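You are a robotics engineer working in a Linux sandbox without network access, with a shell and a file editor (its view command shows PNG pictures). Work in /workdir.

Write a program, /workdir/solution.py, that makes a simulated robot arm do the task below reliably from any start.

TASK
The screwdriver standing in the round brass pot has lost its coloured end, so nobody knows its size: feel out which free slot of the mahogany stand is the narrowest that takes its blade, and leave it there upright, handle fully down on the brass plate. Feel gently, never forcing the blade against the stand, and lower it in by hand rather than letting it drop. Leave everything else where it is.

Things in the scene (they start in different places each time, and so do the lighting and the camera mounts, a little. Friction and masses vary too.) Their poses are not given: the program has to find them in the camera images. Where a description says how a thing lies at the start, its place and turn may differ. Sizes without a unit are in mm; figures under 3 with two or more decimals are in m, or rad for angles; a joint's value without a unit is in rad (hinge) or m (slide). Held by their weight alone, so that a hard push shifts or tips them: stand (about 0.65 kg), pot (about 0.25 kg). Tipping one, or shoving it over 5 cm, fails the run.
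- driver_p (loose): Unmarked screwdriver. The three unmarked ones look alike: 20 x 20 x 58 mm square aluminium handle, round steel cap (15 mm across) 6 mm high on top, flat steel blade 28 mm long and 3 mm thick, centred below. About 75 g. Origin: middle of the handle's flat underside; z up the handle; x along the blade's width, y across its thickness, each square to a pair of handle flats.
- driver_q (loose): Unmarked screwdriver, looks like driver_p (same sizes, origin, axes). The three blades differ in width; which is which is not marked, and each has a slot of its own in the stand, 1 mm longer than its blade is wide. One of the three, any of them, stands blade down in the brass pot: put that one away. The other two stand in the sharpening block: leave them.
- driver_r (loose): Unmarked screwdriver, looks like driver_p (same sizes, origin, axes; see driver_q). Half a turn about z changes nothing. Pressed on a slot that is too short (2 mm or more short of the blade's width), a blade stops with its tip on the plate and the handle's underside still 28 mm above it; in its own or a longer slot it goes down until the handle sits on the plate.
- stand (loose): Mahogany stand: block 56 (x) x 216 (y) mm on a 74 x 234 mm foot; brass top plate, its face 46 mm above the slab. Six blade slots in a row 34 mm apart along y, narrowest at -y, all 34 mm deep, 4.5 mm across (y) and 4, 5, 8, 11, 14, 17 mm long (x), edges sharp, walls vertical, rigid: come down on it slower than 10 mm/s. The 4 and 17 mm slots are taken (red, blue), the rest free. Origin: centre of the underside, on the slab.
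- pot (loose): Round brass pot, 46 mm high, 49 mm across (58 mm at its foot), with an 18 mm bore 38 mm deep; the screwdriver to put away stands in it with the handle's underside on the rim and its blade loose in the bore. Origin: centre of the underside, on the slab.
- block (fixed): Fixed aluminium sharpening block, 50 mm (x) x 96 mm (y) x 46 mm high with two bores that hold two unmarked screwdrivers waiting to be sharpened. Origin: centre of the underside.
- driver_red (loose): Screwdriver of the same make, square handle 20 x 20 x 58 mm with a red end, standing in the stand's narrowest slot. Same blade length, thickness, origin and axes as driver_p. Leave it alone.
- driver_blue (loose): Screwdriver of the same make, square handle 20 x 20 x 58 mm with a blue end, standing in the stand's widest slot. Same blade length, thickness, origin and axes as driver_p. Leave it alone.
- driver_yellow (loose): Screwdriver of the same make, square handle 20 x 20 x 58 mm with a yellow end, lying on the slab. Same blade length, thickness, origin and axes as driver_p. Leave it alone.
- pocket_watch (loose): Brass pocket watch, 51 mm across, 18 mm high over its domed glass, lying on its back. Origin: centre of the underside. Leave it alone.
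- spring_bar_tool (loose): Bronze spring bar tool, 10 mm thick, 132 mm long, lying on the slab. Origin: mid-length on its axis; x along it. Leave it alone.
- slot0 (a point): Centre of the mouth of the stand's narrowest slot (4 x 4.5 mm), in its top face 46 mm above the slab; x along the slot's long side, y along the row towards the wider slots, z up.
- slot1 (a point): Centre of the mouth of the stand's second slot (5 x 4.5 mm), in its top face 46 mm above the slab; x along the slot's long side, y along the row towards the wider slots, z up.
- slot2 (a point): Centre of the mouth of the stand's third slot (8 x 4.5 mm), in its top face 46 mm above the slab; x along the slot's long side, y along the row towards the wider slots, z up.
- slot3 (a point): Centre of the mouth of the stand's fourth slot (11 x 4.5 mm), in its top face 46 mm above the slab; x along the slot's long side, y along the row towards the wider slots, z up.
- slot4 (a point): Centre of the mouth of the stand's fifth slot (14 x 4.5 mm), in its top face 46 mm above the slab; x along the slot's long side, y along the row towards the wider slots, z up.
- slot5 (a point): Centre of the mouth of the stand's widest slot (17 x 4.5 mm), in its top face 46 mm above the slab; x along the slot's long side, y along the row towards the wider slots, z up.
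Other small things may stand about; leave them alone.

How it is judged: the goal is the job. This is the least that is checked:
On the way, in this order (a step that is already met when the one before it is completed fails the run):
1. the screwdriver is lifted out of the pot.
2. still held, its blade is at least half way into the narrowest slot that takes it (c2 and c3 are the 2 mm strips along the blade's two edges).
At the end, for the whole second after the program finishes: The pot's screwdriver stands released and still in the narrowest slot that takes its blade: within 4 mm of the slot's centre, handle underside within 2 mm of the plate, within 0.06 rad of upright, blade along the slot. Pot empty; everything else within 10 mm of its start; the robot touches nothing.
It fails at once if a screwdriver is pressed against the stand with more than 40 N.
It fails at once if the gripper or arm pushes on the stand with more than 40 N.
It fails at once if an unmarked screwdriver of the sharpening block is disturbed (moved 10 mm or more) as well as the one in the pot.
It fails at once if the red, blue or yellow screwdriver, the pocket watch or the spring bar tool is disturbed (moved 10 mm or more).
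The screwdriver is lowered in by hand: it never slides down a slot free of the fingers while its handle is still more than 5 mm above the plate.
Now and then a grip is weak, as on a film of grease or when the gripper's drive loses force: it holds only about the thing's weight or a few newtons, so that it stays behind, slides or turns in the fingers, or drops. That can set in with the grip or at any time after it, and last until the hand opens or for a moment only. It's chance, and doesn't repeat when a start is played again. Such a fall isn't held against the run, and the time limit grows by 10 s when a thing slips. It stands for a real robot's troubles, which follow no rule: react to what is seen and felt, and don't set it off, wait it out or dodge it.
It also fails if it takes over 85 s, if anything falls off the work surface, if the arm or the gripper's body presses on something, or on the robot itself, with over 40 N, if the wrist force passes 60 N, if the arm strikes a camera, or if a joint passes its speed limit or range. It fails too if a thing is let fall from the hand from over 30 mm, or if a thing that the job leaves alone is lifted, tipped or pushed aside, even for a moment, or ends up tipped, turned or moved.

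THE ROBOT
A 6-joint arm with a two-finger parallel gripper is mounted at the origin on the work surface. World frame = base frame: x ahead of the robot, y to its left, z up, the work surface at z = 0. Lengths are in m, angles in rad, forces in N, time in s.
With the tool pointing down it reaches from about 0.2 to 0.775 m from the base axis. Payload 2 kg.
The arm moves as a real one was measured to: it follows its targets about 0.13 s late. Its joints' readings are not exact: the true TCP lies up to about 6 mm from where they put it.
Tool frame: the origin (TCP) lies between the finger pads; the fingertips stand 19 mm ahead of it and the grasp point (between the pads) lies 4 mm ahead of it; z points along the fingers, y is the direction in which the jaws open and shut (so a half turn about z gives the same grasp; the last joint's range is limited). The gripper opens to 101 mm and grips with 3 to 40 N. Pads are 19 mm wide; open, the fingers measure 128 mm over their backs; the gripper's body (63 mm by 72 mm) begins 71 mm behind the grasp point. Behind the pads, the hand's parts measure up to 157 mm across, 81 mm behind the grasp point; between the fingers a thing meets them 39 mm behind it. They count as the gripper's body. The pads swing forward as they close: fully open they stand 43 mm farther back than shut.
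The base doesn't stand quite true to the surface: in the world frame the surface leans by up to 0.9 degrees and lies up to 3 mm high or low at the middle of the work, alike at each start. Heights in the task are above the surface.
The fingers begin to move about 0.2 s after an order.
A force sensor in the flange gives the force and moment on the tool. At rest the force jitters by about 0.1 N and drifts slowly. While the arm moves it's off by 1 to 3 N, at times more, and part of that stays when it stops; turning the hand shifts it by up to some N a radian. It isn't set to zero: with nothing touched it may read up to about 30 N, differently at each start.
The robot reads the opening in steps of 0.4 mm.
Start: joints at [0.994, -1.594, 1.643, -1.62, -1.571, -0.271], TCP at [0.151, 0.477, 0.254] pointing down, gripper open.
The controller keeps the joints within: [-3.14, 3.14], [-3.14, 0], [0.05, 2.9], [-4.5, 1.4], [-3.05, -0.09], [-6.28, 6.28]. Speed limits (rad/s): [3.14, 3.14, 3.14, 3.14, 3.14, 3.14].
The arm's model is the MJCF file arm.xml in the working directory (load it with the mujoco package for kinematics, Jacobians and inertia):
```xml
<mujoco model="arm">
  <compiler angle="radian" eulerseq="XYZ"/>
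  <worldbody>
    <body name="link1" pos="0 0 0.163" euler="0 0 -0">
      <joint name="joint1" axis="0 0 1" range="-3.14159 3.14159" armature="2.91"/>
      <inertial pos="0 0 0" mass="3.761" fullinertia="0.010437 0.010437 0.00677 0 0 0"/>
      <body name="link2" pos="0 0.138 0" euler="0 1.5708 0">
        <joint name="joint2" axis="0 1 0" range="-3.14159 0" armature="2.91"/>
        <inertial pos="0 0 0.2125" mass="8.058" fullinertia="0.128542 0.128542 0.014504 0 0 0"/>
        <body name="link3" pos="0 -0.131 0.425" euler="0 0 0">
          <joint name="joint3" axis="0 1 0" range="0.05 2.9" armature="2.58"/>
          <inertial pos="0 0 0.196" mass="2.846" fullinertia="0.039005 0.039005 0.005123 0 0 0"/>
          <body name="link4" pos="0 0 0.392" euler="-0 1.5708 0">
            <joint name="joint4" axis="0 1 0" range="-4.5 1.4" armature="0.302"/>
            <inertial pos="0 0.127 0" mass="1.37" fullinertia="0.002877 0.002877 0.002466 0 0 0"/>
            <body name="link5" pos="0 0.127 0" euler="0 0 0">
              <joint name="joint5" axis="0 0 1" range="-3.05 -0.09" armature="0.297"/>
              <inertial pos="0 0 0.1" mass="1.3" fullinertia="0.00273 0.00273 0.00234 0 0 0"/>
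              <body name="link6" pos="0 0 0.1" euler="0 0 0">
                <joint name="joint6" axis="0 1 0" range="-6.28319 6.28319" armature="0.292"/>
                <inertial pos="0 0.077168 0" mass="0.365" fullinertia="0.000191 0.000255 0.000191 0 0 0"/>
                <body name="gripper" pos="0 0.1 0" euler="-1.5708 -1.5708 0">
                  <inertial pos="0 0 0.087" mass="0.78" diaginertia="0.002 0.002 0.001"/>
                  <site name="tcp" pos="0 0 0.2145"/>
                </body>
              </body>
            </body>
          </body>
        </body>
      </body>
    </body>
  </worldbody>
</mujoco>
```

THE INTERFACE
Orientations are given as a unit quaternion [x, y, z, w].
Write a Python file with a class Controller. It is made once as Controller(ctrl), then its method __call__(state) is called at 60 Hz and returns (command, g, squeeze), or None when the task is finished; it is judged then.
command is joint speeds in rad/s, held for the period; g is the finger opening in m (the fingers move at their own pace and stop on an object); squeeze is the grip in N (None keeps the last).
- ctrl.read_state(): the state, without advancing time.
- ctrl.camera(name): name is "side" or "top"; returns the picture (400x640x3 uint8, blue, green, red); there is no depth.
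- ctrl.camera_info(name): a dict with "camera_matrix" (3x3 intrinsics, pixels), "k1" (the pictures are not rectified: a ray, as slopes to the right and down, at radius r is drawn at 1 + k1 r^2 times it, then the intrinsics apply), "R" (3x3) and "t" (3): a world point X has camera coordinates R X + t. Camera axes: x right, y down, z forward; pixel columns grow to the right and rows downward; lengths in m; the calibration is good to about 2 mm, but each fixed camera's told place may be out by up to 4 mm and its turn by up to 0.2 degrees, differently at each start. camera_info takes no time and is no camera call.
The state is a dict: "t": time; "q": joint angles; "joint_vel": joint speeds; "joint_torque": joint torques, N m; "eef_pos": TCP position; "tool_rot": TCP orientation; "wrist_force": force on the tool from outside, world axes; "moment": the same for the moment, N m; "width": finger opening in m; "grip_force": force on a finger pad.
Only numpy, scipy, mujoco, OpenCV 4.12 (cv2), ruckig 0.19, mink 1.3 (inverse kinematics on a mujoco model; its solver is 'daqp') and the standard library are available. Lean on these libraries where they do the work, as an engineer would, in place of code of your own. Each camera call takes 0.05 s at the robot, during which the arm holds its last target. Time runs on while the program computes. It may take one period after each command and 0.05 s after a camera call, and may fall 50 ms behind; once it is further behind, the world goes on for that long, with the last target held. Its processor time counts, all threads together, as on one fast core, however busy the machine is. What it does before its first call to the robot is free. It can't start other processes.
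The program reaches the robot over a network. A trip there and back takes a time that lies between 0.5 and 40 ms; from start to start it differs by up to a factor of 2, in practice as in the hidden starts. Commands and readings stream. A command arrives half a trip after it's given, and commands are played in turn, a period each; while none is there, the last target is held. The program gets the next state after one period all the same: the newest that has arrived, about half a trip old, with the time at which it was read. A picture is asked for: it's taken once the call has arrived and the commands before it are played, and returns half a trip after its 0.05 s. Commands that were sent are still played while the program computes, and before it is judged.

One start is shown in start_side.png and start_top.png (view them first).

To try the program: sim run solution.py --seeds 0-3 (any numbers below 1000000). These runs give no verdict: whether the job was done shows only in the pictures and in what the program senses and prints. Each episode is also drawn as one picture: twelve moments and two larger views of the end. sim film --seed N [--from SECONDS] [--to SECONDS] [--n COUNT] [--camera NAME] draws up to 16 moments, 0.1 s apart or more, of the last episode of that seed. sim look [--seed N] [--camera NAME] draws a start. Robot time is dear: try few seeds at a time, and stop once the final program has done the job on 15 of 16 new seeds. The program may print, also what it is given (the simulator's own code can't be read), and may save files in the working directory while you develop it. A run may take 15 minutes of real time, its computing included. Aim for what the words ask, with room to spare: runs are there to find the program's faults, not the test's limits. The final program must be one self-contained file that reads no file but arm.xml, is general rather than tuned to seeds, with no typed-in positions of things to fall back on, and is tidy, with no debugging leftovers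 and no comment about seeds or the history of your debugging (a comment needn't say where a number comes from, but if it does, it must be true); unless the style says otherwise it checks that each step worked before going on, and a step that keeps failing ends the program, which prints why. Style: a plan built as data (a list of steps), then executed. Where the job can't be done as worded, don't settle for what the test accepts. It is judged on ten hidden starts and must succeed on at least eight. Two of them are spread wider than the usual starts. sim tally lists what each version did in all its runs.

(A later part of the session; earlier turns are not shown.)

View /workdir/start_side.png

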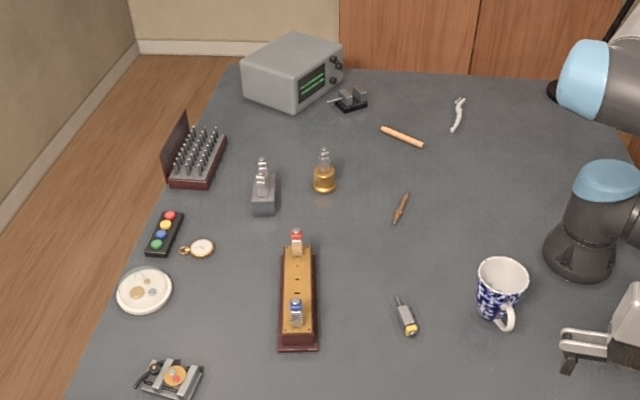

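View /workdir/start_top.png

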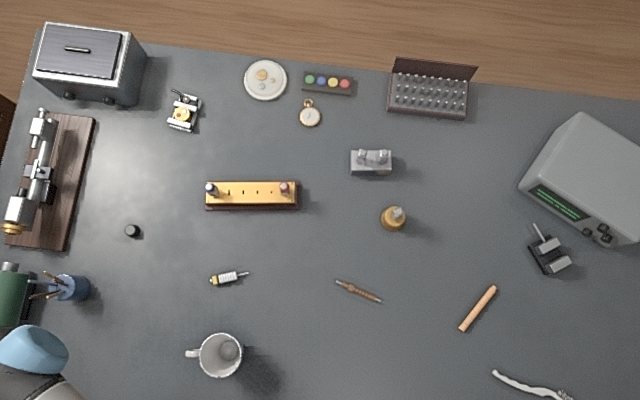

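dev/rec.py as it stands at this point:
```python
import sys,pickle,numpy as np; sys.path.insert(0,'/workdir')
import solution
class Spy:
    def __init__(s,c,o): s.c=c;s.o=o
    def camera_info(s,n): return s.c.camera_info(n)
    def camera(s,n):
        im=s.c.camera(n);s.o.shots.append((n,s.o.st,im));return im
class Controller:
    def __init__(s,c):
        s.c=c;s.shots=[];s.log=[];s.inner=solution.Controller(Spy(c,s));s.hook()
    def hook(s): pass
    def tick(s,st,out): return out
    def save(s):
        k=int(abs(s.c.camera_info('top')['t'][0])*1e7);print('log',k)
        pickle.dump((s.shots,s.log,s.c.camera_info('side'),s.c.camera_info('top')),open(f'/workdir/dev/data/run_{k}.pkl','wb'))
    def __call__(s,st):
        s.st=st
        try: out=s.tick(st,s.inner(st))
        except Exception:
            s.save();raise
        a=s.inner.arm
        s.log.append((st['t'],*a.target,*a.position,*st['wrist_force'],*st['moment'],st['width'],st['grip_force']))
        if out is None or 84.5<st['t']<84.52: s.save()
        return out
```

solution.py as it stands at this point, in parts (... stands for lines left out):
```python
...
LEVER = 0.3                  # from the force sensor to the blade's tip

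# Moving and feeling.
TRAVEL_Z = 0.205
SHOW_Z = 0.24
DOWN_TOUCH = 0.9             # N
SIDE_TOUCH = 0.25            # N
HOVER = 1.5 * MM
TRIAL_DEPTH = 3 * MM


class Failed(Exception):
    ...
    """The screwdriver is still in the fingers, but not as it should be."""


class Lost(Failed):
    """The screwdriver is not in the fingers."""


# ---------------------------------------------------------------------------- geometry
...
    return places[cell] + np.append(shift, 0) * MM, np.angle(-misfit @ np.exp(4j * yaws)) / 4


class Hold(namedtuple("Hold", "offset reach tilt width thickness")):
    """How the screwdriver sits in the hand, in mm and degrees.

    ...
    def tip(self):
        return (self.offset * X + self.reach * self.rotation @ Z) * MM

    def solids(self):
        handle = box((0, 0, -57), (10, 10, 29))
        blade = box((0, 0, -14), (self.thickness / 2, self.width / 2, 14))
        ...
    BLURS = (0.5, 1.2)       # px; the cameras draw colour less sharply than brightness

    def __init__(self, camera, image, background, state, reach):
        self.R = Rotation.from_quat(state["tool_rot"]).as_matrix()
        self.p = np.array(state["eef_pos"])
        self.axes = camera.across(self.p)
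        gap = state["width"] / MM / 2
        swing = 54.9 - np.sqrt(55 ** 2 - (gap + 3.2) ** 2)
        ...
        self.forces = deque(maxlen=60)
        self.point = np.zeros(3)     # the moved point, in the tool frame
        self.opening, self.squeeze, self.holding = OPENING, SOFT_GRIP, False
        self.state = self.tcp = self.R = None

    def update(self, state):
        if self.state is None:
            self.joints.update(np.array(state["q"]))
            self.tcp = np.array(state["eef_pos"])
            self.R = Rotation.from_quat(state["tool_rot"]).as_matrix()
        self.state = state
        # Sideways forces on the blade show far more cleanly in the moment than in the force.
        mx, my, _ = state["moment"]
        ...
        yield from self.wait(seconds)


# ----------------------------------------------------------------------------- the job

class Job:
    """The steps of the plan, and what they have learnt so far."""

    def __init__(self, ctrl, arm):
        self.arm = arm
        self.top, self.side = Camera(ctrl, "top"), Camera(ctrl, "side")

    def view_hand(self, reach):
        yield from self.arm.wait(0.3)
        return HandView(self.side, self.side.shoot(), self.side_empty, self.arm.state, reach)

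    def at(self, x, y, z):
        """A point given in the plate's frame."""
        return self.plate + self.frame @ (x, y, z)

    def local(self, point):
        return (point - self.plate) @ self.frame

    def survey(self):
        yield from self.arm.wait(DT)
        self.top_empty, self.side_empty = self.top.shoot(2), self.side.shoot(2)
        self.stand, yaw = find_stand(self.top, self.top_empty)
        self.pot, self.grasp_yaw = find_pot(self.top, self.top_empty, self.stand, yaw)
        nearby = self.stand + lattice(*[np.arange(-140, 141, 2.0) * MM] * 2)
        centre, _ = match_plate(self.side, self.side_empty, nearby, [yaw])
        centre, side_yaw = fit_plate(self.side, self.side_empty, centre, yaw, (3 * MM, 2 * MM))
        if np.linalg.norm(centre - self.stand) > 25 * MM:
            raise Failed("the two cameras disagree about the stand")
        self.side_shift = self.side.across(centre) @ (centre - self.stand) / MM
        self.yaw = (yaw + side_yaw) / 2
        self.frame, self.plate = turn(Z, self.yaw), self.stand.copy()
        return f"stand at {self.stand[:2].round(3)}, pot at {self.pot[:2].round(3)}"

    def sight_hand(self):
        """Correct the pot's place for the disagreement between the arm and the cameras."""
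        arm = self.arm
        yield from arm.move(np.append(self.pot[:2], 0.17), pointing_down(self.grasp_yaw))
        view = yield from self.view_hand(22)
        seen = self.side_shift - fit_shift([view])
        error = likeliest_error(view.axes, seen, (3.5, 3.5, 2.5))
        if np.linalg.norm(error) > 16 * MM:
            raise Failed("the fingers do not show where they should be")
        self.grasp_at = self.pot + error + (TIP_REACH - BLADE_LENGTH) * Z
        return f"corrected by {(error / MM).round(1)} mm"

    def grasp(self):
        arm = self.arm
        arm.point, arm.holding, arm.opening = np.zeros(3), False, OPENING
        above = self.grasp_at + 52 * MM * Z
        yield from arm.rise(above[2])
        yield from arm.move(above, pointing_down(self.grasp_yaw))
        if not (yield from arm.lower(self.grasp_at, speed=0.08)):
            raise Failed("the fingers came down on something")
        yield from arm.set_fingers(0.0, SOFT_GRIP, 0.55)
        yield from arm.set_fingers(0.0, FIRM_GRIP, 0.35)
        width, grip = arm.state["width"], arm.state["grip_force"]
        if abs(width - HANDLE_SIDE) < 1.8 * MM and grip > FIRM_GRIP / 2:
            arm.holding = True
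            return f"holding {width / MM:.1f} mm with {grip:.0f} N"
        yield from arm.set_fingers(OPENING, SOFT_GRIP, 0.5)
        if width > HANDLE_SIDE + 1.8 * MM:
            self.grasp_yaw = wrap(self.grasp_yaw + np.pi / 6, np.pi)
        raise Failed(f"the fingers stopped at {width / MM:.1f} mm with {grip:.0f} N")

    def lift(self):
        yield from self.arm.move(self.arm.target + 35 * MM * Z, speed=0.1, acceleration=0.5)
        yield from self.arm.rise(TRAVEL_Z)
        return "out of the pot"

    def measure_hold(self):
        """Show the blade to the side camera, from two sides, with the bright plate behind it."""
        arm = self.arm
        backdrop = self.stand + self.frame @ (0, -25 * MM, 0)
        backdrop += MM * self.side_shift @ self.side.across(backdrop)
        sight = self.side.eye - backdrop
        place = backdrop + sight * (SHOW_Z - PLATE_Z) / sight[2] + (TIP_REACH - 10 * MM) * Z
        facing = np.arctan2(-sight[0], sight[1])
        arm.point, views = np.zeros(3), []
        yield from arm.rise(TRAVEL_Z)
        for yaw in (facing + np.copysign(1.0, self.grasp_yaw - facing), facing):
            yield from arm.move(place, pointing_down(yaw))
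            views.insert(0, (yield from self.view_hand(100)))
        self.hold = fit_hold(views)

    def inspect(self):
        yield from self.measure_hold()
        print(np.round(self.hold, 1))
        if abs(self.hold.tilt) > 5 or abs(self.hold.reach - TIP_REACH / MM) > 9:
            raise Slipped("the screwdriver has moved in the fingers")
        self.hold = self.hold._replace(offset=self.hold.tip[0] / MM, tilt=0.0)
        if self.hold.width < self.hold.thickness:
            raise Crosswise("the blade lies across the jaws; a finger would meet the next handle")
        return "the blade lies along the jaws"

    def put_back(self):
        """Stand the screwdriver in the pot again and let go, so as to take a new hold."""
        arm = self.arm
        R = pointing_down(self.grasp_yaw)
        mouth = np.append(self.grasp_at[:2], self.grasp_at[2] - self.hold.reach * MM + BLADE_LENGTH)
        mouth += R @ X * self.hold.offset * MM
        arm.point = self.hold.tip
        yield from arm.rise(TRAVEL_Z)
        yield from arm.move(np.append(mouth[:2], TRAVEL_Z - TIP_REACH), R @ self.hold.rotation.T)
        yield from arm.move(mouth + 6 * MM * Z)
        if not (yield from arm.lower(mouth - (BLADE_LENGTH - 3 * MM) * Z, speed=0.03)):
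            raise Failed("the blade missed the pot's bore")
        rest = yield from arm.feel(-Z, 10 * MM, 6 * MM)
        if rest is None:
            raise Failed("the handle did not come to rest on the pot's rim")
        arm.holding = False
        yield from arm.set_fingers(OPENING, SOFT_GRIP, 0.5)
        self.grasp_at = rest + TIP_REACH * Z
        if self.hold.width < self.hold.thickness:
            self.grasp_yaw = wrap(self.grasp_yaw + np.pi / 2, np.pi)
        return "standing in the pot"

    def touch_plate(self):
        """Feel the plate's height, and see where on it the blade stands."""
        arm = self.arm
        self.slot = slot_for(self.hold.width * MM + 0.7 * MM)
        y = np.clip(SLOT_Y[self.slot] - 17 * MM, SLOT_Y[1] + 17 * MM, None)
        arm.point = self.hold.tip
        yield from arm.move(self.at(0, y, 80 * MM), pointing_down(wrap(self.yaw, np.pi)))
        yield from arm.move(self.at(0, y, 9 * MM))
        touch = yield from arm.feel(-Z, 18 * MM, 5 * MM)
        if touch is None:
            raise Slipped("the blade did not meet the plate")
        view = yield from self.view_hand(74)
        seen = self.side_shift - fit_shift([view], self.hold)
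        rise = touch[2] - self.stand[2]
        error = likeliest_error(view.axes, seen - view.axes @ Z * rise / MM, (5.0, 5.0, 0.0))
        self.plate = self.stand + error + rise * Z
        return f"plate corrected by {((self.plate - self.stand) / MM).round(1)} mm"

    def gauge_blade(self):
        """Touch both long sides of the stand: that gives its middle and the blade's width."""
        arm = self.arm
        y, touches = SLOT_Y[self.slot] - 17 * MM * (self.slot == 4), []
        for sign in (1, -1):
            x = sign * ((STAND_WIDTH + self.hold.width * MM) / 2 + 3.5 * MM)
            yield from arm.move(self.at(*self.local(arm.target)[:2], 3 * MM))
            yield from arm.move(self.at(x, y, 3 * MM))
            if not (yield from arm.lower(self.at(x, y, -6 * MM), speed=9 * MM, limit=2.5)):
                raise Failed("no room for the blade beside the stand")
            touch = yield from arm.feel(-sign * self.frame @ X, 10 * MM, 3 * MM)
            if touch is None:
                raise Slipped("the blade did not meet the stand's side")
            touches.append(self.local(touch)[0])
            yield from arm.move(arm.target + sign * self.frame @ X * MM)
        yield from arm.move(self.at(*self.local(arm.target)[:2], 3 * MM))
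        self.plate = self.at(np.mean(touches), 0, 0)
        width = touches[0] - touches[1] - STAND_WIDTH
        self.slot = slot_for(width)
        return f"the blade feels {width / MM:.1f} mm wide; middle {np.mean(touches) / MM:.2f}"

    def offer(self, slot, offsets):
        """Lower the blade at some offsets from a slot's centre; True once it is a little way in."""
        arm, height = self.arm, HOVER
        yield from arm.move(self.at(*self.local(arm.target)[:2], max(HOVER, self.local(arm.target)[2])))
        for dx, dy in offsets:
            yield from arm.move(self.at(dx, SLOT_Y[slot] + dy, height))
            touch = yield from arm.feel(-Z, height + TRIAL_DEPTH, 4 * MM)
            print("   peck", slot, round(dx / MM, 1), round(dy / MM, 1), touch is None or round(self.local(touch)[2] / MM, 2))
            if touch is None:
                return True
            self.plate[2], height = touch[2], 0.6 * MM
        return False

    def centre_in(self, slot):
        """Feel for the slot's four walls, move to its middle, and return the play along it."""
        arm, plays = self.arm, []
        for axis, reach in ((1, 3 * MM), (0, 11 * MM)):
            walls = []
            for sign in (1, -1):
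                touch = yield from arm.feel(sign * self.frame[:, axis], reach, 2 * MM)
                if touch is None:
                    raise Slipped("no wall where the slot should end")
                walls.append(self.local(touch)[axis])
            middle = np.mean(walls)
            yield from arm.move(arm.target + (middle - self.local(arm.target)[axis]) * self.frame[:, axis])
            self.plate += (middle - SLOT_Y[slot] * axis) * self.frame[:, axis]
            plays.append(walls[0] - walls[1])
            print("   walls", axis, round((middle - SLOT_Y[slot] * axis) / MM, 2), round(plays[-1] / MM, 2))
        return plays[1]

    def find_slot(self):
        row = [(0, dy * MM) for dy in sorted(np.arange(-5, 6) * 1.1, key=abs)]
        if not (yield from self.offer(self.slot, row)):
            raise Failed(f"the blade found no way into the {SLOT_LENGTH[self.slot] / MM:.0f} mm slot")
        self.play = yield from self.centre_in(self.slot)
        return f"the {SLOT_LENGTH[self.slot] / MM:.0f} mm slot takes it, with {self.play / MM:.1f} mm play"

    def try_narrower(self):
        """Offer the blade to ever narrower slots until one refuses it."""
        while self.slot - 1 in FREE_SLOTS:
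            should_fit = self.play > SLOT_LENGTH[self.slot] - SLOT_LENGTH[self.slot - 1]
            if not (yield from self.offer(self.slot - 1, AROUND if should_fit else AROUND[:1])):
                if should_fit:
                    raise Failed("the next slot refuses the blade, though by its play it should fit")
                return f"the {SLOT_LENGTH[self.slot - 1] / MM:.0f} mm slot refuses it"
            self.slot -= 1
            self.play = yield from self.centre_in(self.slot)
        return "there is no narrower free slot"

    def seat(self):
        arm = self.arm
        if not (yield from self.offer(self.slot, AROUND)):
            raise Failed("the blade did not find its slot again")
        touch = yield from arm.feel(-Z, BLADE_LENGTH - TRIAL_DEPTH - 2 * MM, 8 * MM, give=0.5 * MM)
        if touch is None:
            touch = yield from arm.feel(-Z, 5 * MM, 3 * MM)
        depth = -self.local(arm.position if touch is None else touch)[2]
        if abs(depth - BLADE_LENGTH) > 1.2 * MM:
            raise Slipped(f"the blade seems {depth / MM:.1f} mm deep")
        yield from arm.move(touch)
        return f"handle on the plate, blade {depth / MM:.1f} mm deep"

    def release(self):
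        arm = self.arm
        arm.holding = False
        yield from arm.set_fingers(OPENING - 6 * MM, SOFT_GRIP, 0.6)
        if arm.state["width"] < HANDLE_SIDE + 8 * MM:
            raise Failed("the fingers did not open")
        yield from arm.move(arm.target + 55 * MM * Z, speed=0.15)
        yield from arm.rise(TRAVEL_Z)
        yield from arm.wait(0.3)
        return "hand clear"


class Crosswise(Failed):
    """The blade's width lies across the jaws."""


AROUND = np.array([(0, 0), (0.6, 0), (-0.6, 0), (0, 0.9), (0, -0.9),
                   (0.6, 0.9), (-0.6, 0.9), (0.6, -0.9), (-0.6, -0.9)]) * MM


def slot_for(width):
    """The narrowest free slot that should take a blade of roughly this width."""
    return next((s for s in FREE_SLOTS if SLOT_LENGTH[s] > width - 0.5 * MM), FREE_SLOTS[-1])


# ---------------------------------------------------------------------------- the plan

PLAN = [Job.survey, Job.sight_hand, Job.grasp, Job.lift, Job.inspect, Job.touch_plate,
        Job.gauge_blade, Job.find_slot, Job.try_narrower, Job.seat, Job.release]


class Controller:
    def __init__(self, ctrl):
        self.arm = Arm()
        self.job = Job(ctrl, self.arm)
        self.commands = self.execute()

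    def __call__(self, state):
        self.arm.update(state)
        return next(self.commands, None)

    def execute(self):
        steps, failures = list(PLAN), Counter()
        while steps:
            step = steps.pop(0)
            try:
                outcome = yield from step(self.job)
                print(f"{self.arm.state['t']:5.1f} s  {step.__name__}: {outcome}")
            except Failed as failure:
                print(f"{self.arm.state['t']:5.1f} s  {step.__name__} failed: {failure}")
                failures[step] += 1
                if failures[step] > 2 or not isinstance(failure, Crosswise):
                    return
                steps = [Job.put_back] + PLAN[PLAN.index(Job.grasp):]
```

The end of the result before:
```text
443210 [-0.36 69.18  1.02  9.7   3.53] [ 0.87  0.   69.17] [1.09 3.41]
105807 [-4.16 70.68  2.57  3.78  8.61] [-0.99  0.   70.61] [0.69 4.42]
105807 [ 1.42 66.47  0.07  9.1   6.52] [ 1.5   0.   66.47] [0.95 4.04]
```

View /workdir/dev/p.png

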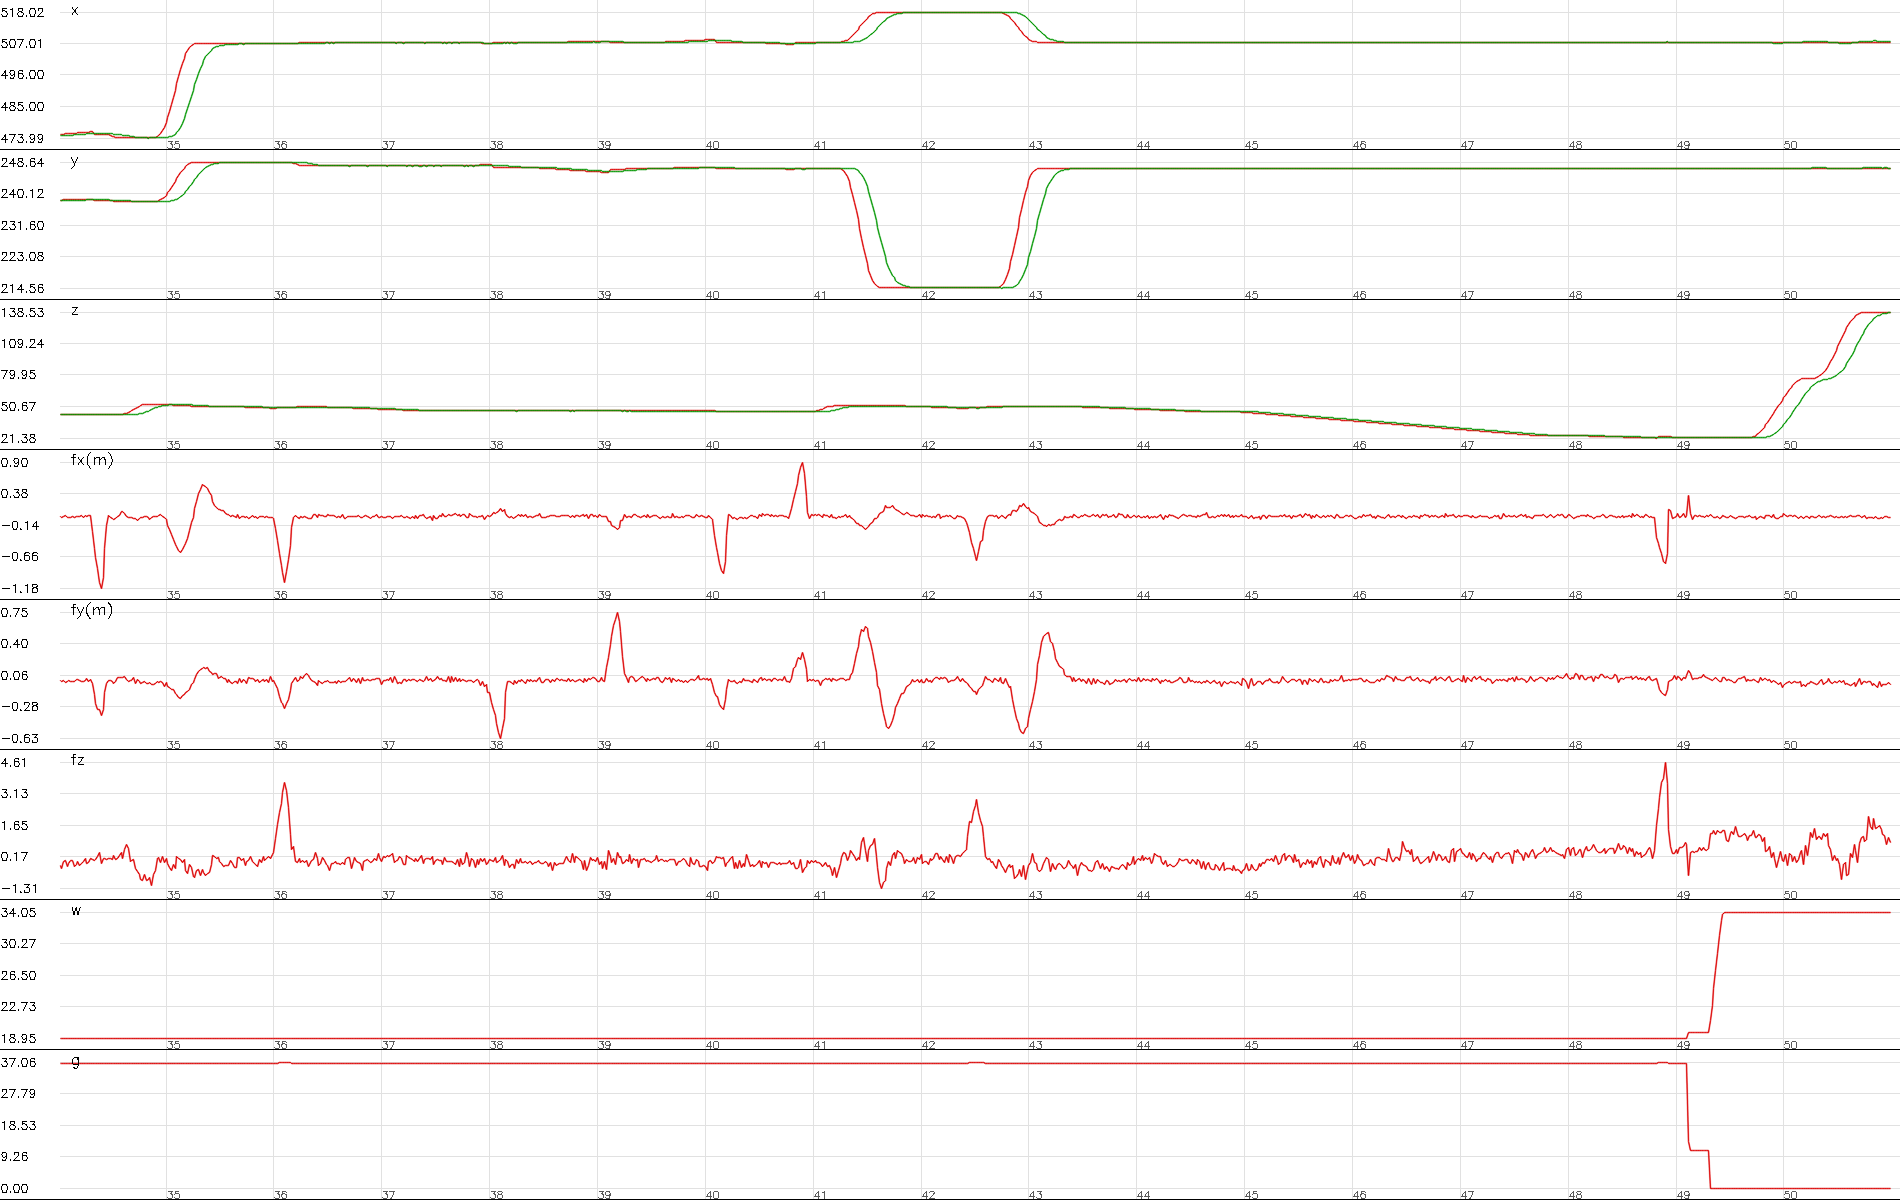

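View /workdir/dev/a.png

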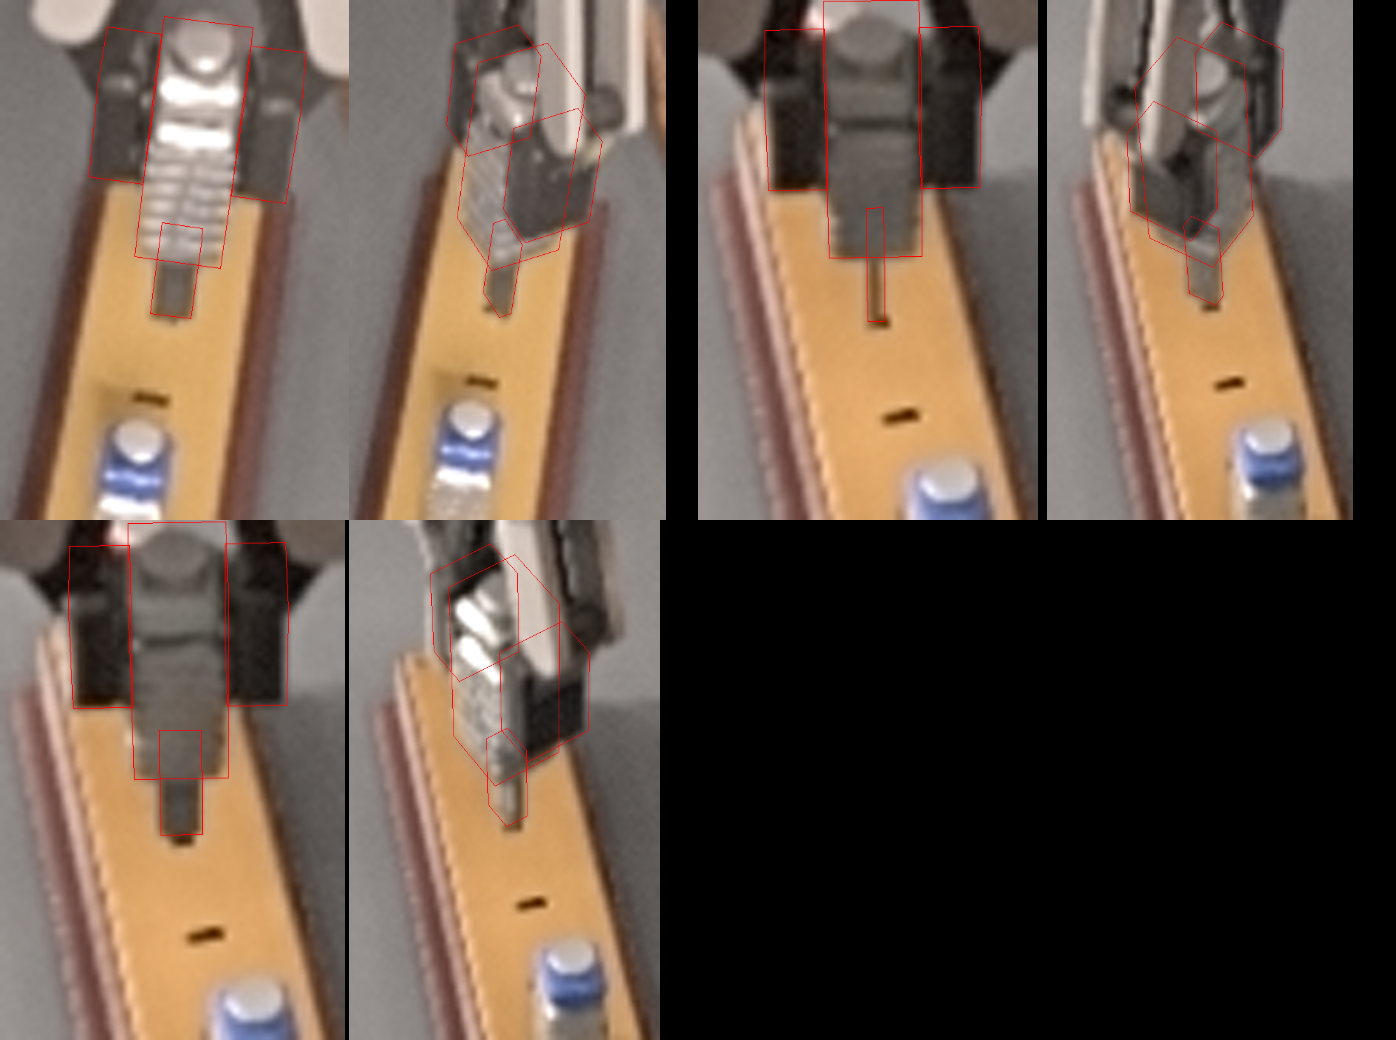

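```bash
cd /workdir; python - <<'E'
s=open('solution.py').read()
head=s[:s.index('# ----------------------------------------------------------------------------- the job')]
head=head.replace('''class Lost(Failed):
    """The screwdriver is not in the fingers."""
''','''class Crosswise(Failed):
    """The blade's width lies across the jaws."""


class Sunk(Failed):
    """The screwdriver has slid down the slot that its blade was in."""


class Lost(Failed):
    """The screwdriver is not in the fingers."""
''')
head=head.replace("TRAVEL_Z = 0.205","TRAVEL_Z = 0.225")
head=head.replace("HOVER = 1.5 * MM\nTRIAL_DEPTH = 3 * MM\n","""HOVER = 2 * MM
TRIAL_DEPTH = 3 * MM
ALONG_ROW = [(0.0, dy * 1.1 * MM) for dy in sorted(range(-5, 6), key=abs)]
ROUND_ABOUT = [(dx * 0.6 * MM, dy * 0.9 * MM) for dy in (0, 1, -1) for dx in (0, 1, -1)]
""")
head=head.replace('''    def solids(self):''','''    @property
    def crosswise(self):
        return self.width < 5.2

    def solids(self):''')
head=head.replace('''class Hold(namedtuple''','''def stands_at(top, image, base):
    """Whether a grey handle stands on the brass at a point."""
    head = base + lattice(*[np.linspace(-3, 3, 3) * MM] * 2, 50 * MM)
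    return top.sample(brassiness(image), head).mean() < 0.4


class Hold(namedtuple''')
head=head.replace('''            self.R = Rotation.from_quat(state["tool_rot"]).as_matrix()
        self.state = state''','''            self.R = Rotation.from_quat(state["tool_rot"]).as_matrix()
            self.home = self.tcp, self.R
        self.state = state''').replace("self.state = self.tcp = self.R = None","self.state = self.tcp = self.R = self.home = None")
job='''# ----------------------------------------------------------------------------- the job

def slot_for(width):
    """The narrowest free slot that should take a blade of roughly this width."""
    return next((s for s in FREE_SLOTS if SLOT_LENGTH[s] > width - 0.5 * MM), FREE_SLOTS[-1])


def slot_name(slot):
    return f"the {SLOT_LENGTH[slot] / MM:.0f} mm slot"


class Job:
    """The steps of the plan, and what they have learnt so far.

    A step is a generator of commands that returns a line for the report or raises Failed.
    """

    def __init__(self, ctrl, arm):
        self.arm = arm
        self.top, self.side = Camera(ctrl, "top"), Camera(ctrl, "side")
        self.top_empty = self.side_empty = None      # pictures without the arm
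        self.stand = self.pot = self.yaw = None      # as the top camera has them
        self.side_shift = None                       # of the side camera's view from the top's
        self.plate = self.frame = None               # as the blade has felt them
        self.grasp_at = self.grasp_yaw = self.hold = None
        self.slot = self.play = None                 # the narrowest slot so far, and the play in it
        self.gauged = self.narrowest = self.in_slot = False

    def at(self, x, y, z):
        """A point given in the plate's frame."""
        return self.plate + self.frame @ (x, y, z)

    def local(self, point):
        return (point - self.plate) @ self.frame

    def view_hand(self, reach):
        yield from self.arm.wait(0.3)
        return HandView(self.side, self.side.shoot(), self.side_empty, self.arm.state, reach)

    def clear_view(self):
        """Take the arm back to where it started, out of the cameras' way."""
        arm = self.arm
        arm.point = np.zeros(3)
        yield from arm.rise(TRAVEL_Z)
        yield from arm.move(*arm.home)
        yield from arm.wait(0.2)

    # Picking up.

    def survey(self):
        yield from self.arm.wait(DT)
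        self.top_empty, self.side_empty = self.top.shoot(2), self.side.shoot(2)
        self.stand, yaw = find_stand(self.top, self.top_empty)
        self.pot, self.grasp_yaw = find_pot(self.top, self.top_empty, self.stand, yaw)
        nearby = self.stand + lattice(*[np.arange(-140, 141, 2.0) * MM] * 2)
        centre, _ = match_plate(self.side, self.side_empty, nearby, [yaw])
        centre, side_yaw = fit_plate(self.side, self.side_empty, centre, yaw, (3 * MM, 2 * MM))
        if np.linalg.norm(centre - self.stand) > 25 * MM:
            raise Failed("the two cameras disagree about the stand")
        self.side_shift = self.side.across(centre) @ (centre - self.stand) / MM
        self.yaw = (yaw + side_yaw) / 2
        self.frame, self.plate = turn(Z, self.yaw), self.stand.copy()
        return f"stand at {self.stand[:2].round(3)}, pot at {self.pot[:2].round(3)}"

    def sight_hand(self):
        """Correct the pot's place for the disagreement between the arm and the cameras."""
        arm = self.arm
        yield from arm.move(np.append(self.pot[:2], 0.17), pointing_down(self.grasp_yaw))
        view = yield from self.view_hand(22)
        error = likeliest_error(view.axes, self.side_shift - fit_shift([view]), (3.5, 3.5, 2.5))
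        if np.linalg.norm(error) > 16 * MM:
            raise Failed("the fingers do not show where they should be")
        self.grasp_at = self.pot + error + (TIP_REACH - BLADE_LENGTH) * Z
        return f"aim corrected by {(error / MM).round(1)} mm"

    def close_on_handle(self):
        arm = self.arm
        yield from arm.set_fingers(0.0, SOFT_GRIP, 0.55)
        yield from arm.set_fingers(0.0, FIRM_GRIP, 0.35)
        width, grip = arm.state["width"], arm.state["grip_force"]
        arm.holding = abs(width - HANDLE_SIDE) < 1.8 * MM and grip > FIRM_GRIP / 2
        if not arm.holding:
            yield from arm.set_fingers(OPENING, SOFT_GRIP, 0.55)
        return width, f"the fingers closed to {width / MM:.1f} mm with {grip:.0f} N"

    def grasp(self):
        arm = self.arm
        arm.point, arm.opening = np.zeros(3), OPENING
        above = self.grasp_at + 52 * MM * Z
        yield from arm.rise(above[2])
        yield from arm.move(above, pointing_down(self.grasp_yaw))
        if not (yield from arm.lower(self.grasp_at, speed=0.08)):
            raise Lost("the fingers came down on something")
        width, outcome = yield from self.close_on_handle()
        if width < HANDLE_SIDE / 2:
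            raise Lost(outcome)
        if width > HANDLE_SIDE + 1.8 * MM:
            self.grasp_yaw = wrap(self.grasp_yaw + np.pi / 6, np.pi)
        if not arm.holding:
            raise Failed(outcome)
        return outcome

    def lift(self):
        self.in_slot = False
        yield from self.arm.move(self.arm.target + 35 * MM * Z, speed=0.1, acceleration=0.5)
        yield from self.arm.rise(TRAVEL_Z)
        return "still in the fingers"

    def measure_hold(self):
        """Show the blade to the side camera, from two sides, with the bright plate behind it."""
        arm = self.arm
        backdrop = self.stand + self.frame @ (0, -25 * MM, 0)
        backdrop += MM * self.side_shift @ self.side.across(backdrop)
        sight = self.side.eye - backdrop
        place = backdrop + sight * (SHOW_Z - PLATE_Z) / sight[2] + (TIP_REACH - 10 * MM) * Z
        facing = np.arctan2(-sight[0], sight[1])
        arm.point, views = np.zeros(3), []
        for yaw in (facing + np.copysign(1.0, self.grasp_yaw - facing), facing):
            yield from arm.move(place, pointing_down(yaw))
            views.insert(0, (yield from self.view_hand(100)))
        self.hold = fit_hold(views)
        return ", ".join(f"{name} {value:.1f}" for name, value in self.hold._asdict().items())

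    def check_hold(self):
        yield from self.arm.wait(DT)
        if abs(self.hold.tilt) > 7 or abs(self.hold.reach * MM - TIP_REACH) > 10 * MM:
            raise Slipped("the screwdriver has moved in the fingers")
        self.hold = self.hold._replace(offset=self.hold.tip[0] / MM, tilt=0.0)
        if self.hold.crosswise:
            raise Crosswise("the blade lies across the jaws; a finger would meet the next handle")
        return "the blade lies along the jaws"

    # Feeling at the stand.

    def touch_plate(self):
        """Feel the plate's height, and see where on it the blade stands."""
        arm = self.arm
        if not self.gauged:
            self.slot = slot_for(self.hold.width * MM + 0.7 * MM)
        y = max(SLOT_Y[self.slot] - 17 * MM, SLOT_Y[1] + 17 * MM)
        arm.point = self.hold.tip
        yield from arm.move(self.at(0, y, 80 * MM), pointing_down(wrap(self.yaw, np.pi)))
        yield from arm.move(self.at(0, y, 10 * MM))
        touch = yield from arm.feel(-Z, 20 * MM, 6 * MM)
        if touch is None:
            raise Failed("the blade did not meet the plate")
        view = yield from self.view_hand(74)
        rise = (touch - self.stand)[2] * Z
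        seen = self.side_shift - fit_shift([view], self.hold) - view.axes @ rise / MM
        change = self.local(self.stand + rise + likeliest_error(view.axes, seen, (5.0, 5.0, 0.0)))
        self.plate = self.at(0 if self.gauged else change[0], *change[1:])
        return f"plate corrected by {(change / MM).round(1)} mm"

    def cross_to(self, x, y):
        """Carry the blade over the plate; first make sure that it has left the slot it was in."""
        arm = self.arm
        here = self.local(arm.target)
        height = max(here[2], HOVER)
        yield from arm.move(self.at(*here[:2], height))
        if self.in_slot:
            way = self.frame @ Y * np.copysign(1.0, y - here[1])
            if (yield from arm.feel(way, 2 * MM, 5 * MM)) is not None:
                raise Sunk("the blade is still in the slot after lifting")
            self.in_slot = False
        yield from arm.move(self.at(x, y, height), acceleration=0.8)

    def gauge_blade(self):
        """Touch both long sides of the stand: that gives its middle and the blade's width."""
        if self.gauged:
            return "known already"
        arm = self.arm
        y, touches = min(SLOT_Y[self.slot], SLOT_Y[4] - 12 * MM), []
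        for sign in (1, -1):
            x = sign * ((STAND_WIDTH + self.hold.width * MM) / 2 + 4.5 * MM)
            yield from self.cross_to(x, y)
            if not (yield from arm.lower(self.at(x, y, -6 * MM), speed=9 * MM, limit=2.5)):
                raise Failed("no room for the blade beside the stand")
            touch = yield from arm.feel(-sign * self.frame @ X, 13 * MM, 4 * MM)
            if touch is None:
                raise Failed("the blade did not meet the stand's side")
            touches.append(self.local(touch)[0])
        width = touches[0] - touches[1] - STAND_WIDTH
        if width < 3.5 * MM:
            self.hold = self.hold._replace(width=width / MM)
            raise Slipped(f"the blade feels only {width / MM:.1f} mm wide")
        self.plate = self.at(np.mean(touches), 0, 0)
        self.slot, self.gauged = slot_for(width), True
        return f"the blade feels {width / MM:.1f} mm wide"

    def offer(self, slot, offsets):
        """Lower the blade at some offsets from a slot's centre; True once it is a little way in."""
        arm = self.arm
        yield from self.cross_to(0, SLOT_Y[slot])
        for dx, dy in offsets:
            height = self.local(arm.target)[2]
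            yield from arm.move(self.at(dx, SLOT_Y[slot] + dy, height))
            touch = yield from arm.feel(-Z, height + TRIAL_DEPTH, 4 * MM)
            if touch is None:
                self.in_slot = True
                return True
            if abs(self.local(touch)[2]) < 1 * MM:
                self.plate[2] = touch[2]
            yield from arm.move(self.at(dx, SLOT_Y[slot] + dy, max(self.local(touch)[2], 0) + 0.7 * MM))
        return False

    def centre_in(self, slot):
        """Feel for the slot's four walls, move to its middle, and note the play along it."""
        arm = self.arm
        for axis, reach in ((1, 3 * MM), (0, 11 * MM)):
            way, walls = self.frame[:, axis], []
            for sign in (1, -1):
                touch = yield from arm.feel(sign * way, reach, 2.5 * MM)
                if touch is None:
                    raise Failed("no wall where the slot should end")
                walls.append(self.local(touch)[axis])
            middle = np.mean(walls)
            yield from arm.move(arm.target + (middle - self.local(arm.target)[axis]) * way)
            self.plate += (middle - (0, SLOT_Y[slot])[axis]) * way
            print("   walls", axis, round((middle - SLOT_Y[slot] * axis) / MM, 2), round((walls[0] - walls[1]) / MM, 2))
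        self.slot, self.play = slot, walls[0] - walls[1]

    def find_slot(self):
        if not (yield from self.offer(self.slot, ALONG_ROW)):
            self.gauged = False
            raise Failed(f"the blade found no way into {slot_name(self.slot)}")
        yield from self.centre_in(self.slot)
        return f"{slot_name(self.slot)} takes it, with {self.play / MM:.1f} mm of play"

    def try_narrower(self):
        """Offer the blade to ever narrower slots until one refuses it."""
        while not self.narrowest and self.slot - 1 in FREE_SLOTS:
            slot = self.slot - 1
            should_fit = self.play > SLOT_LENGTH[self.slot] - SLOT_LENGTH[slot]
            if (yield from self.offer(slot, ROUND_ABOUT if should_fit else ROUND_ABOUT[:1])):
                self.slot = slot
                yield from self.centre_in(slot)
            elif should_fit:
                raise Failed(f"{slot_name(slot)} refuses the blade, though it should fit")
            else:
                self.narrowest = True
        return f"no free slot narrower than {slot_name(self.slot)} takes it"

    # Putting away.

    def seat(self):
        arm = self.arm
        if not self.in_slot and not (yield from self.offer(self.slot, ROUND_ABOUT)):
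            raise Failed("the blade did not find its slot again")
        left = BLADE_LENGTH + self.local(arm.target)[2]
        touch = yield from arm.feel(-Z, left - 1.5 * MM, 8 * MM, give=0.5 * MM)
        if touch is None:
            touch = yield from arm.feel(-Z, 5 * MM, 3 * MM)
        if touch is None:
            raise Failed("the handle did not come to rest on the plate")
        depth = -self.local(touch)[2]
        if depth < BLADE_LENGTH - 1.5 * MM:
            raise Slipped(f"stopped with the hand {(BLADE_LENGTH - depth) / MM:.1f} mm too high")
        yield from arm.move(touch)
        return f"handle on the plate, blade {depth / MM:.1f} mm deep"

    def release(self):
        arm = self.arm
        arm.holding = self.in_slot = False
        yield from arm.set_fingers(OPENING - 6 * MM, SOFT_GRIP, 0.6)
        if arm.state["width"] < HANDLE_SIDE + 8 * MM:
            raise Failed("the fingers did not open")
        yield from arm.move(arm.target + 55 * MM * Z, speed=0.15)
        return "hand clear"

    def verify(self):
        yield from self.clear_view()
        image = self.top.shoot()
        if not stands_at(self.top, image, self.stand + self.frame @ Y * SLOT_Y[self.slot]):
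            raise Lost(f"no handle shows over {slot_name(self.slot)}")
        return f"the screwdriver stands in {slot_name(self.slot)}"

    # Remedies.

    def put_back(self):
        """Stand the screwdriver in the pot again and let go, so as to take a new hold."""
        arm = self.arm
        R = pointing_down(self.grasp_yaw)
        mouth = self.grasp_at - (TIP_REACH - BLADE_LENGTH) * Z
        if self.hold.tilt == 0:
            mouth = self.grasp_at + R @ self.hold.tip + BLADE_LENGTH * Z
        arm.point = self.hold.tip
        yield from arm.move(np.append(mouth[:2], 0.135), R @ self.hold.rotation.T)
        yield from arm.move(mouth + 6 * MM * Z)
        if not (yield from arm.lower(mouth - (BLADE_LENGTH - 5 * MM) * Z, speed=0.03)):
            raise Slipped("the blade missed the pot's bore")
        rest = yield from arm.feel(-Z, 14 * MM, 6 * MM)
        if rest is None:
            raise Slipped("the handle did not come to rest on the pot's rim")
        arm.holding = False
        yield from arm.set_fingers(OPENING, SOFT_GRIP, 0.5)
        self.grasp_at = rest + TIP_REACH * Z
        if self.hold.crosswise:
            self.grasp_yaw = wrap(self.grasp_yaw + np.pi / 2, np.pi)
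        return "standing in the pot"

    def search(self):
        """Look for the screwdriver where it can stand: in the pot or in a free slot."""
        self.arm.opening, self.in_slot = OPENING, False
        yield from self.clear_view()
        image = self.top.shoot(2)
        self.side.shoot(2)
        raise Failed("not yet")


# ---------------------------------------------------------------------------- the plan

PLAN = [Job.survey, Job.sight_hand, Job.grasp, Job.lift, Job.measure_hold, Job.check_hold,
        Job.touch_plate, Job.gauge_blade, Job.find_slot, Job.try_narrower, Job.seat, Job.release,
        Job.verify]


def plan_from(step):
    return PLAN[PLAN.index(step):]


class Controller:
    def __init__(self, ctrl):
        self.arm = Arm()
        self.job = Job(ctrl, self.arm)
        self.commands = self.execute()

    def __call__(self, state):
        self.arm.update(state)
        return next(self.commands, None)

    def execute(self):
        steps, failures = list(PLAN), Counter()
        while steps:
            step = steps.pop(0)
            try:
                outcome = yield from step(self.job)
                print(f"{self.arm.state['t']:5.1f} s  {step.__name__}: {outcome}")
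            except Failed as failure:
                print(f"{self.arm.state['t']:5.1f} s  {step.__name__} failed: {failure}")
                failures[step] += 1
                if failures[step] > 2 or step is Job.search:
                    return
                if isinstance(failure, Crosswise) or step is Job.check_hold:
                    steps = [Job.put_back] + plan_from(Job.grasp)
                elif isinstance(failure, Lost):
                    steps = [Job.search]
                elif isinstance(failure, Slipped):
                    steps = [Job.lift, Job.measure_hold, Job.put_back] + plan_from(Job.grasp)
                elif self.arm.holding:
                    steps = plan_from(Job.lift)
                else:
                    steps.insert(0, step)
'''
open('solution.py','w').write(head+job)
E
time sim run dev/rec.py --seeds 2-9
```

```text
seed 2: ran (42.45 s, 0.46 s of it while the program computed)
  peaks (forces smoothed over 0.04 s; joint_speed as a share of its limit): {'wrist_N': 5.67, 'joint_speed': 0.56}
  printed:
      0.0 s  survey: stand at [ 0.473 -0.027], pot at [ 0.585 -0.199]
      3.0 s  sight_hand: aim corrected by [-2.1  3.5 -2.9] mm
      5.5 s  grasp: the fingers closed to 19.3 mm with 36 N
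      6.9 s  lift: still in the fingers
      9.8 s  measure_hold: offset -2.7, reach 66.7, tilt 0.9, width 9.2, thickness 2.5
     10.1 s  check_hold: the blade lies along the jaws
     14.4 s  touch_plate: plate corrected by [-3.4  2.9 -2. ] mm
     21.5 s  gauge_blade: the blade feels 9.9 mm wide
       walls 1 -1.04 1.32
       walls 0 0.02 1.03
     27.9 s  find_slot: the 11 mm slot takes it, with 1.0 mm of play
     30.6 s  try_narrower: no free slot narrower than the 11 mm slot takes it
     37.2 s  seat: handle on the plate, blade 27.5 mm deep
     38.4 s  release: hand clear
     41.0 s  verify: the screwdriver stands in the 11 mm slot
    log 558061
seed 3: ran (59.24 s, 0.82 s of it while the program computed)
  peaks (forces smoothed over 0.04 s; joint_speed as a share of its limit): {'wrist_N': 5.37, 'joint_speed': 0.57}
  printed:
      0.0 s  survey: stand at [0.468 0.187], pot at [ 0.488 -0.295]
      3.1 s  sight_hand: aim corrected by [ 3.6  4.8 -4. ] mm
      5.6 s  grasp: the fingers closed to 21.1 mm with 35 N
      7.0 s  lift: still in the fingers
     10.4 s  measure_hold: offset -2.0, reach 65.9, tilt 1.6, width 4.3, thickness 9.3
     10.9 s  check_hold failed: the blade lies across the jaws; a finger would meet the next handle
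     16.4 s  put_back: standing in the pot
     20.7 s  grasp failed: the fingers closed to 19.7 mm with 12 N
     23.2 s  grasp: the fingers closed to 19.0 mm with 38 N
     24.5 s  lift: still in the fingers
     28.0 s  measure_hold: offset -0.9, reach 70.0, tilt 1.3, width 9.5, thickness 3.3
     28.3 s  check_hold: the blade lies along the jaws
     32.2 s  touch_plate: plate corrected by [1.6 7.  0.3] mm
     39.4 s  gauge_blade: the blade feels 9.9 mm wide
       walls 1 -0.19 1.71
       walls 0 0.05 1.14
     45.2 s  find_slot: the 11 mm slot takes it, with 1.1 mm of play
     47.8 s  try_narrower: no free slot narrower than the 11 mm slot takes it
     54.4 s  seat: handle on the plate, blade 27.5 mm deep
     55.6 s  release: hand clear
     57.8 s  verify: the screwdriver stands in the 11 mm slot
    log 327375
seed 4: ran (41.21 s, 0.45 s of it while the program computed)
  peaks (forces smoothed over 0.04 s; joint_speed as a share of its limit): {'wrist_N': 3.23, 'joint_speed': 0.56}
  printed:
      0.0 s  survey: stand at [0.594 0.209], pot at [ 0.396 -0.156]
      2.7 s  sight_hand: aim corrected by [ 4.7  1.  -0.9] mm
      5.2 s  grasp: the fingers closed to 19.0 mm with 38 N
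      6.5 s  lift: still in the fingers
      9.8 s  measure_hold: offset 0.8, reach 68.9, tilt 0.6, width 9.7, thickness 3.0
     10.1 s  check_hold: the blade lies along the jaws
     13.9 s  touch_plate: plate corrected by [2.7 7.4 0.2] mm
     21.1 s  gauge_blade: the blade feels 9.9 mm wide
       walls 1 0.06 1.68
       walls 0 0.01 1.15
     27.0 s  find_slot: the 11 mm slot takes it, with 1.1 mm of play
     29.6 s  try_narrower: no free slot narrower than the 11 mm slot takes it
     36.2 s  seat: handle on the plate, blade 27.5 mm deep
     37.4 s  release: hand clear
     39.8 s  verify: the screwdriver stands in the 11 mm slot
    log 838528
seed 5: ran (55.94 s, 0.8 s of it while the program computed)
  peaks (forces smoothed over 0.04 s; joint_speed as a share of its limit): {'wrist_N': 4.62, 'joint_speed': 0.59}
  printed:
      0.0 s  survey: stand at [0.546 0.206], pot at [ 0.467 -0.238]
      3.0 s  sight_hand: aim corrected by [ 3.3  0.7 -0.4] mm
      5.5 s  grasp: the fingers closed to 19.0 mm with 38 N
      6.8 s  lift: still in the fingers
     10.2 s  measure_hold: offset -2.3, reach 70.7, tilt 1.9, width 4.0, thickness 8.3
     10.6 s  check_hold failed: the blade lies across the jaws; a finger would meet the next handle
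     16.0 s  put_back: standing in the pot
     19.8 s  grasp: the fingers closed to 19.0 mm with 37 N
     21.1 s  lift: still in the fingers
     24.5 s  measure_hold: offset -0.2, reach 68.9, tilt 0.9, width 9.1, thickness 3.5
     24.8 s  check_hold: the blade lies along the jaws
     28.6 s  touch_plate: plate corrected by [1.4 4.9 0.2] mm
     35.7 s  gauge_blade: the blade feels 9.9 mm wide
       walls 1 0.21 1.71
       walls 0 -0.01 1.15
     41.7 s  find_slot: the 11 mm slot takes it, with 1.2 mm of play
     44.3 s  try_narrower: no free slot narrower than the 11 mm slot takes it
     51.0 s  seat: handle on the plate, blade 27.6 mm deep
     52.1 s  release: hand clear
     54.5 s  verify: the screwdriver stands in the 11 mm slot
    log 363382
seed 6: stopped at 85.00 s: out of time (85.0 s, 1.19 s of it while the program computed)
  peaks (forces smoothed over 0.04 s; joint_speed as a share of its limit): {'wrist_N': 4.26, 'joint_speed': 0.71}
  printed:
      0.0 s  survey: stand at [0.602 0.207], pot at [ 0.581 -0.316]
      3.3 s  sight_hand: aim corrected by [ 6.6  3.7 -2.4] mm
      5.8 s  grasp: the fingers closed to 21.4 mm with 35 N
      7.1 s  lift: still in the fingers
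     10.6 s  measure_hold: offset -2.6, reach 68.6, tilt 2.7, width 5.6, thickness 9.4
     11.0 s  check_hold: the blade lies along the jaws
     15.1 s  touch_plate: plate corrected by [ 3.   6.9 -0.7] mm
     22.6 s  gauge_blade: the blade feels 4.3 mm wide
     34.0 s  find_slot failed: the blade found no way into the 5 mm slot
     35.3 s  lift: still in the fingers
     37.8 s  measure_hold: offset -2.9, reach 68.6, tilt 3.0, width 5.7, thickness 9.3
     38.2 s  check_hold: the blade lies along the jaws
     42.1 s  touch_plate: plate corrected by [-0.8  0.   0.1] mm
     49.7 s  gauge_blade: the blade feels 4.2 mm wide
     61.1 s  find_slot failed: the blade found no way into the 5 mm slot
     62.3 s  lift: still in the fingers
     64.8 s  measure_hold: offset -2.9, reach 68.6, tilt 2.9, width 5.5, thickness 9.4
     65.3 s  check_hold: the blade lies along the jaws
     69.2 s  touch_plate: plate corrected by [-0.8 -0.2 -0. ] mm
     76.8 s  gauge_blade: the blade feels 4.2 mm wide
    log 558932
seed 7: ran (15.16 s, 0.18 s of it while the program computed)
  peaks (forces smoothed over 0.04 s; joint_speed as a share of its limit): {'wrist_N': 3.73, 'joint_speed': 0.48}
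  printed:
      0.0 s  survey: stand at [0.514 0.09 ], pot at [ 0.609 -0.322]
      3.3 s  sight_hand: aim corrected by [ 4.6  4.1 -2.8] mm
      6.4 s  grasp failed: the fingers closed to 22.1 mm with 35 N
     10.1 s  grasp failed: the fingers closed to 22.1 mm with 35 N
     13.8 s  grasp failed: the fingers closed to 26.3 mm with 33 N
    log 886207
seed 8: ran (44.1 s, 0.36 s of it while the program computed)
  peaks (forces smoothed over 0.04 s; joint_speed as a share of its limit): {'wrist_N': 4.29, 'joint_speed': 0.57}
  printed:
      0.0 s  survey: stand at [0.562 0.103], pot at [ 0.526 -0.067]
      2.7 s  sight_hand: aim corrected by [ 1.   3.8 -2.4] mm
      5.8 s  grasp failed: the fingers closed to 19.7 mm with 12 N
      8.3 s  grasp: the fingers closed to 19.0 mm with 38 N
      9.6 s  lift: still in the fingers
     12.4 s  measure_hold: offset 0.2, reach 64.7, tilt 1.8, width 10.4, thickness 4.3
     12.7 s  check_hold: the blade lies along the jaws
     16.4 s  touch_plate: plate corrected by [-1.9  7.6  0.9] mm
     23.9 s  gauge_blade: the blade feels 9.9 mm wide
       walls 1 -0.17 1.69
       walls 0 0.01 1.12
     29.8 s  find_slot: the 11 mm slot takes it, with 1.1 mm of play
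     32.4 s  try_narrower: no free slot narrower than the 11 mm slot takes it
     39.0 s  seat: handle on the plate, blade 27.6 mm deep
     40.2 s  release: hand clear
     42.7 s  verify: the screwdriver stands in the 11 mm slot
    log 678550
seed 9: ran (69.7 s, 0.87 s of it while the program computed)
  peaks (forces smoothed over 0.04 s; joint_speed as a share of its limit): {'wrist_N': 6.21, 'joint_speed': 0.72}
  printed:
      0.0 s  survey: stand at [0.498 0.058], pot at [ 0.416 -0.228]
      2.9 s  sight_hand: aim corrected by [-1.8 -0.1  0.1] mm
      5.4 s  grasp: the fingers closed to 19.3 mm with 37 N
      6.7 s  lift: still in the fingers
      9.9 s  measure_hold: offset 0.4, reach 69.3, tilt 0.6, width 10.0, thickness 3.8
     10.2 s  check_hold: the blade lies along the jaws
     14.1 s  touch_plate: plate corrected by [-2.6  3.2 -0. ] mm
     21.4 s  gauge_blade: the blade feels 9.9 mm wide
       walls 1 0.39 1.51
       walls 0 -0.01 1.1
     27.3 s  find_slot: the 11 mm slot takes it, with 1.1 mm of play
     29.9 s  try_narrower: no free slot narrower than the 11 mm slot takes it
     33.9 s  seat failed: stopped with the hand 15.8 mm too high
     35.1 s  lift: still in the fingers
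     37.8 s  measure_hold: offset 0.4, reach 68.7, tilt 0.7, width 10.0, thickness 4.1
     43.1 s  put_back: standing in the pot
     45.7 s  grasp: the fingers closed to 19.0 mm with 38 N
     47.0 s  lift: still in the fingers
     50.2 s  measure_hold: offset -0.2, reach 71.1, tilt 0.1, width 9.8, thickness 3.7
     50.5 s  check_hold: the blade lies along the jaws
     54.4 s  touch_plate: plate corrected by [ 0.1 -0.5 -0.2] mm
     54.4 s  gauge_blade: known already
       walls 1 0.29 1.69
       walls 0 0.06 1.14
     60.2 s  find_slot: the 11 mm slot takes it, with 1.1 mm of play
     60.2 s  try_narrower: no free slot narrower than the 11 mm slot takes it
     64.6 s  seat: handle on the plate, blade 27.8 mm deep
     65.8 s  release: hand clear
     68.2 s  verify: the screwdriver stands in the 11 mm slot
    log 259477
seed 2 drawn, picture: /workdir/pics/film_23_2.png
seed 3 drawn, picture: /workdir/pics/film_23_3.png
seed 4 drawn, picture: /workdir/pics/film_23_4.png
seed 5 drawn, picture: /workdir/pics/film_23_5.png
seed 6 drawn, picture: /workdir/pics/film_23_6.png
seed 7 drawn, picture: /workdir/pics/film_23_7.png
seed 8 drawn, picture: /workdir/pics/film_23_8.png
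seed 9 drawn, picture: /workdir/pics/film_23_9.png
8 run

real	2m54.798s
user	0m0.020s
sys	0m0.004s
```

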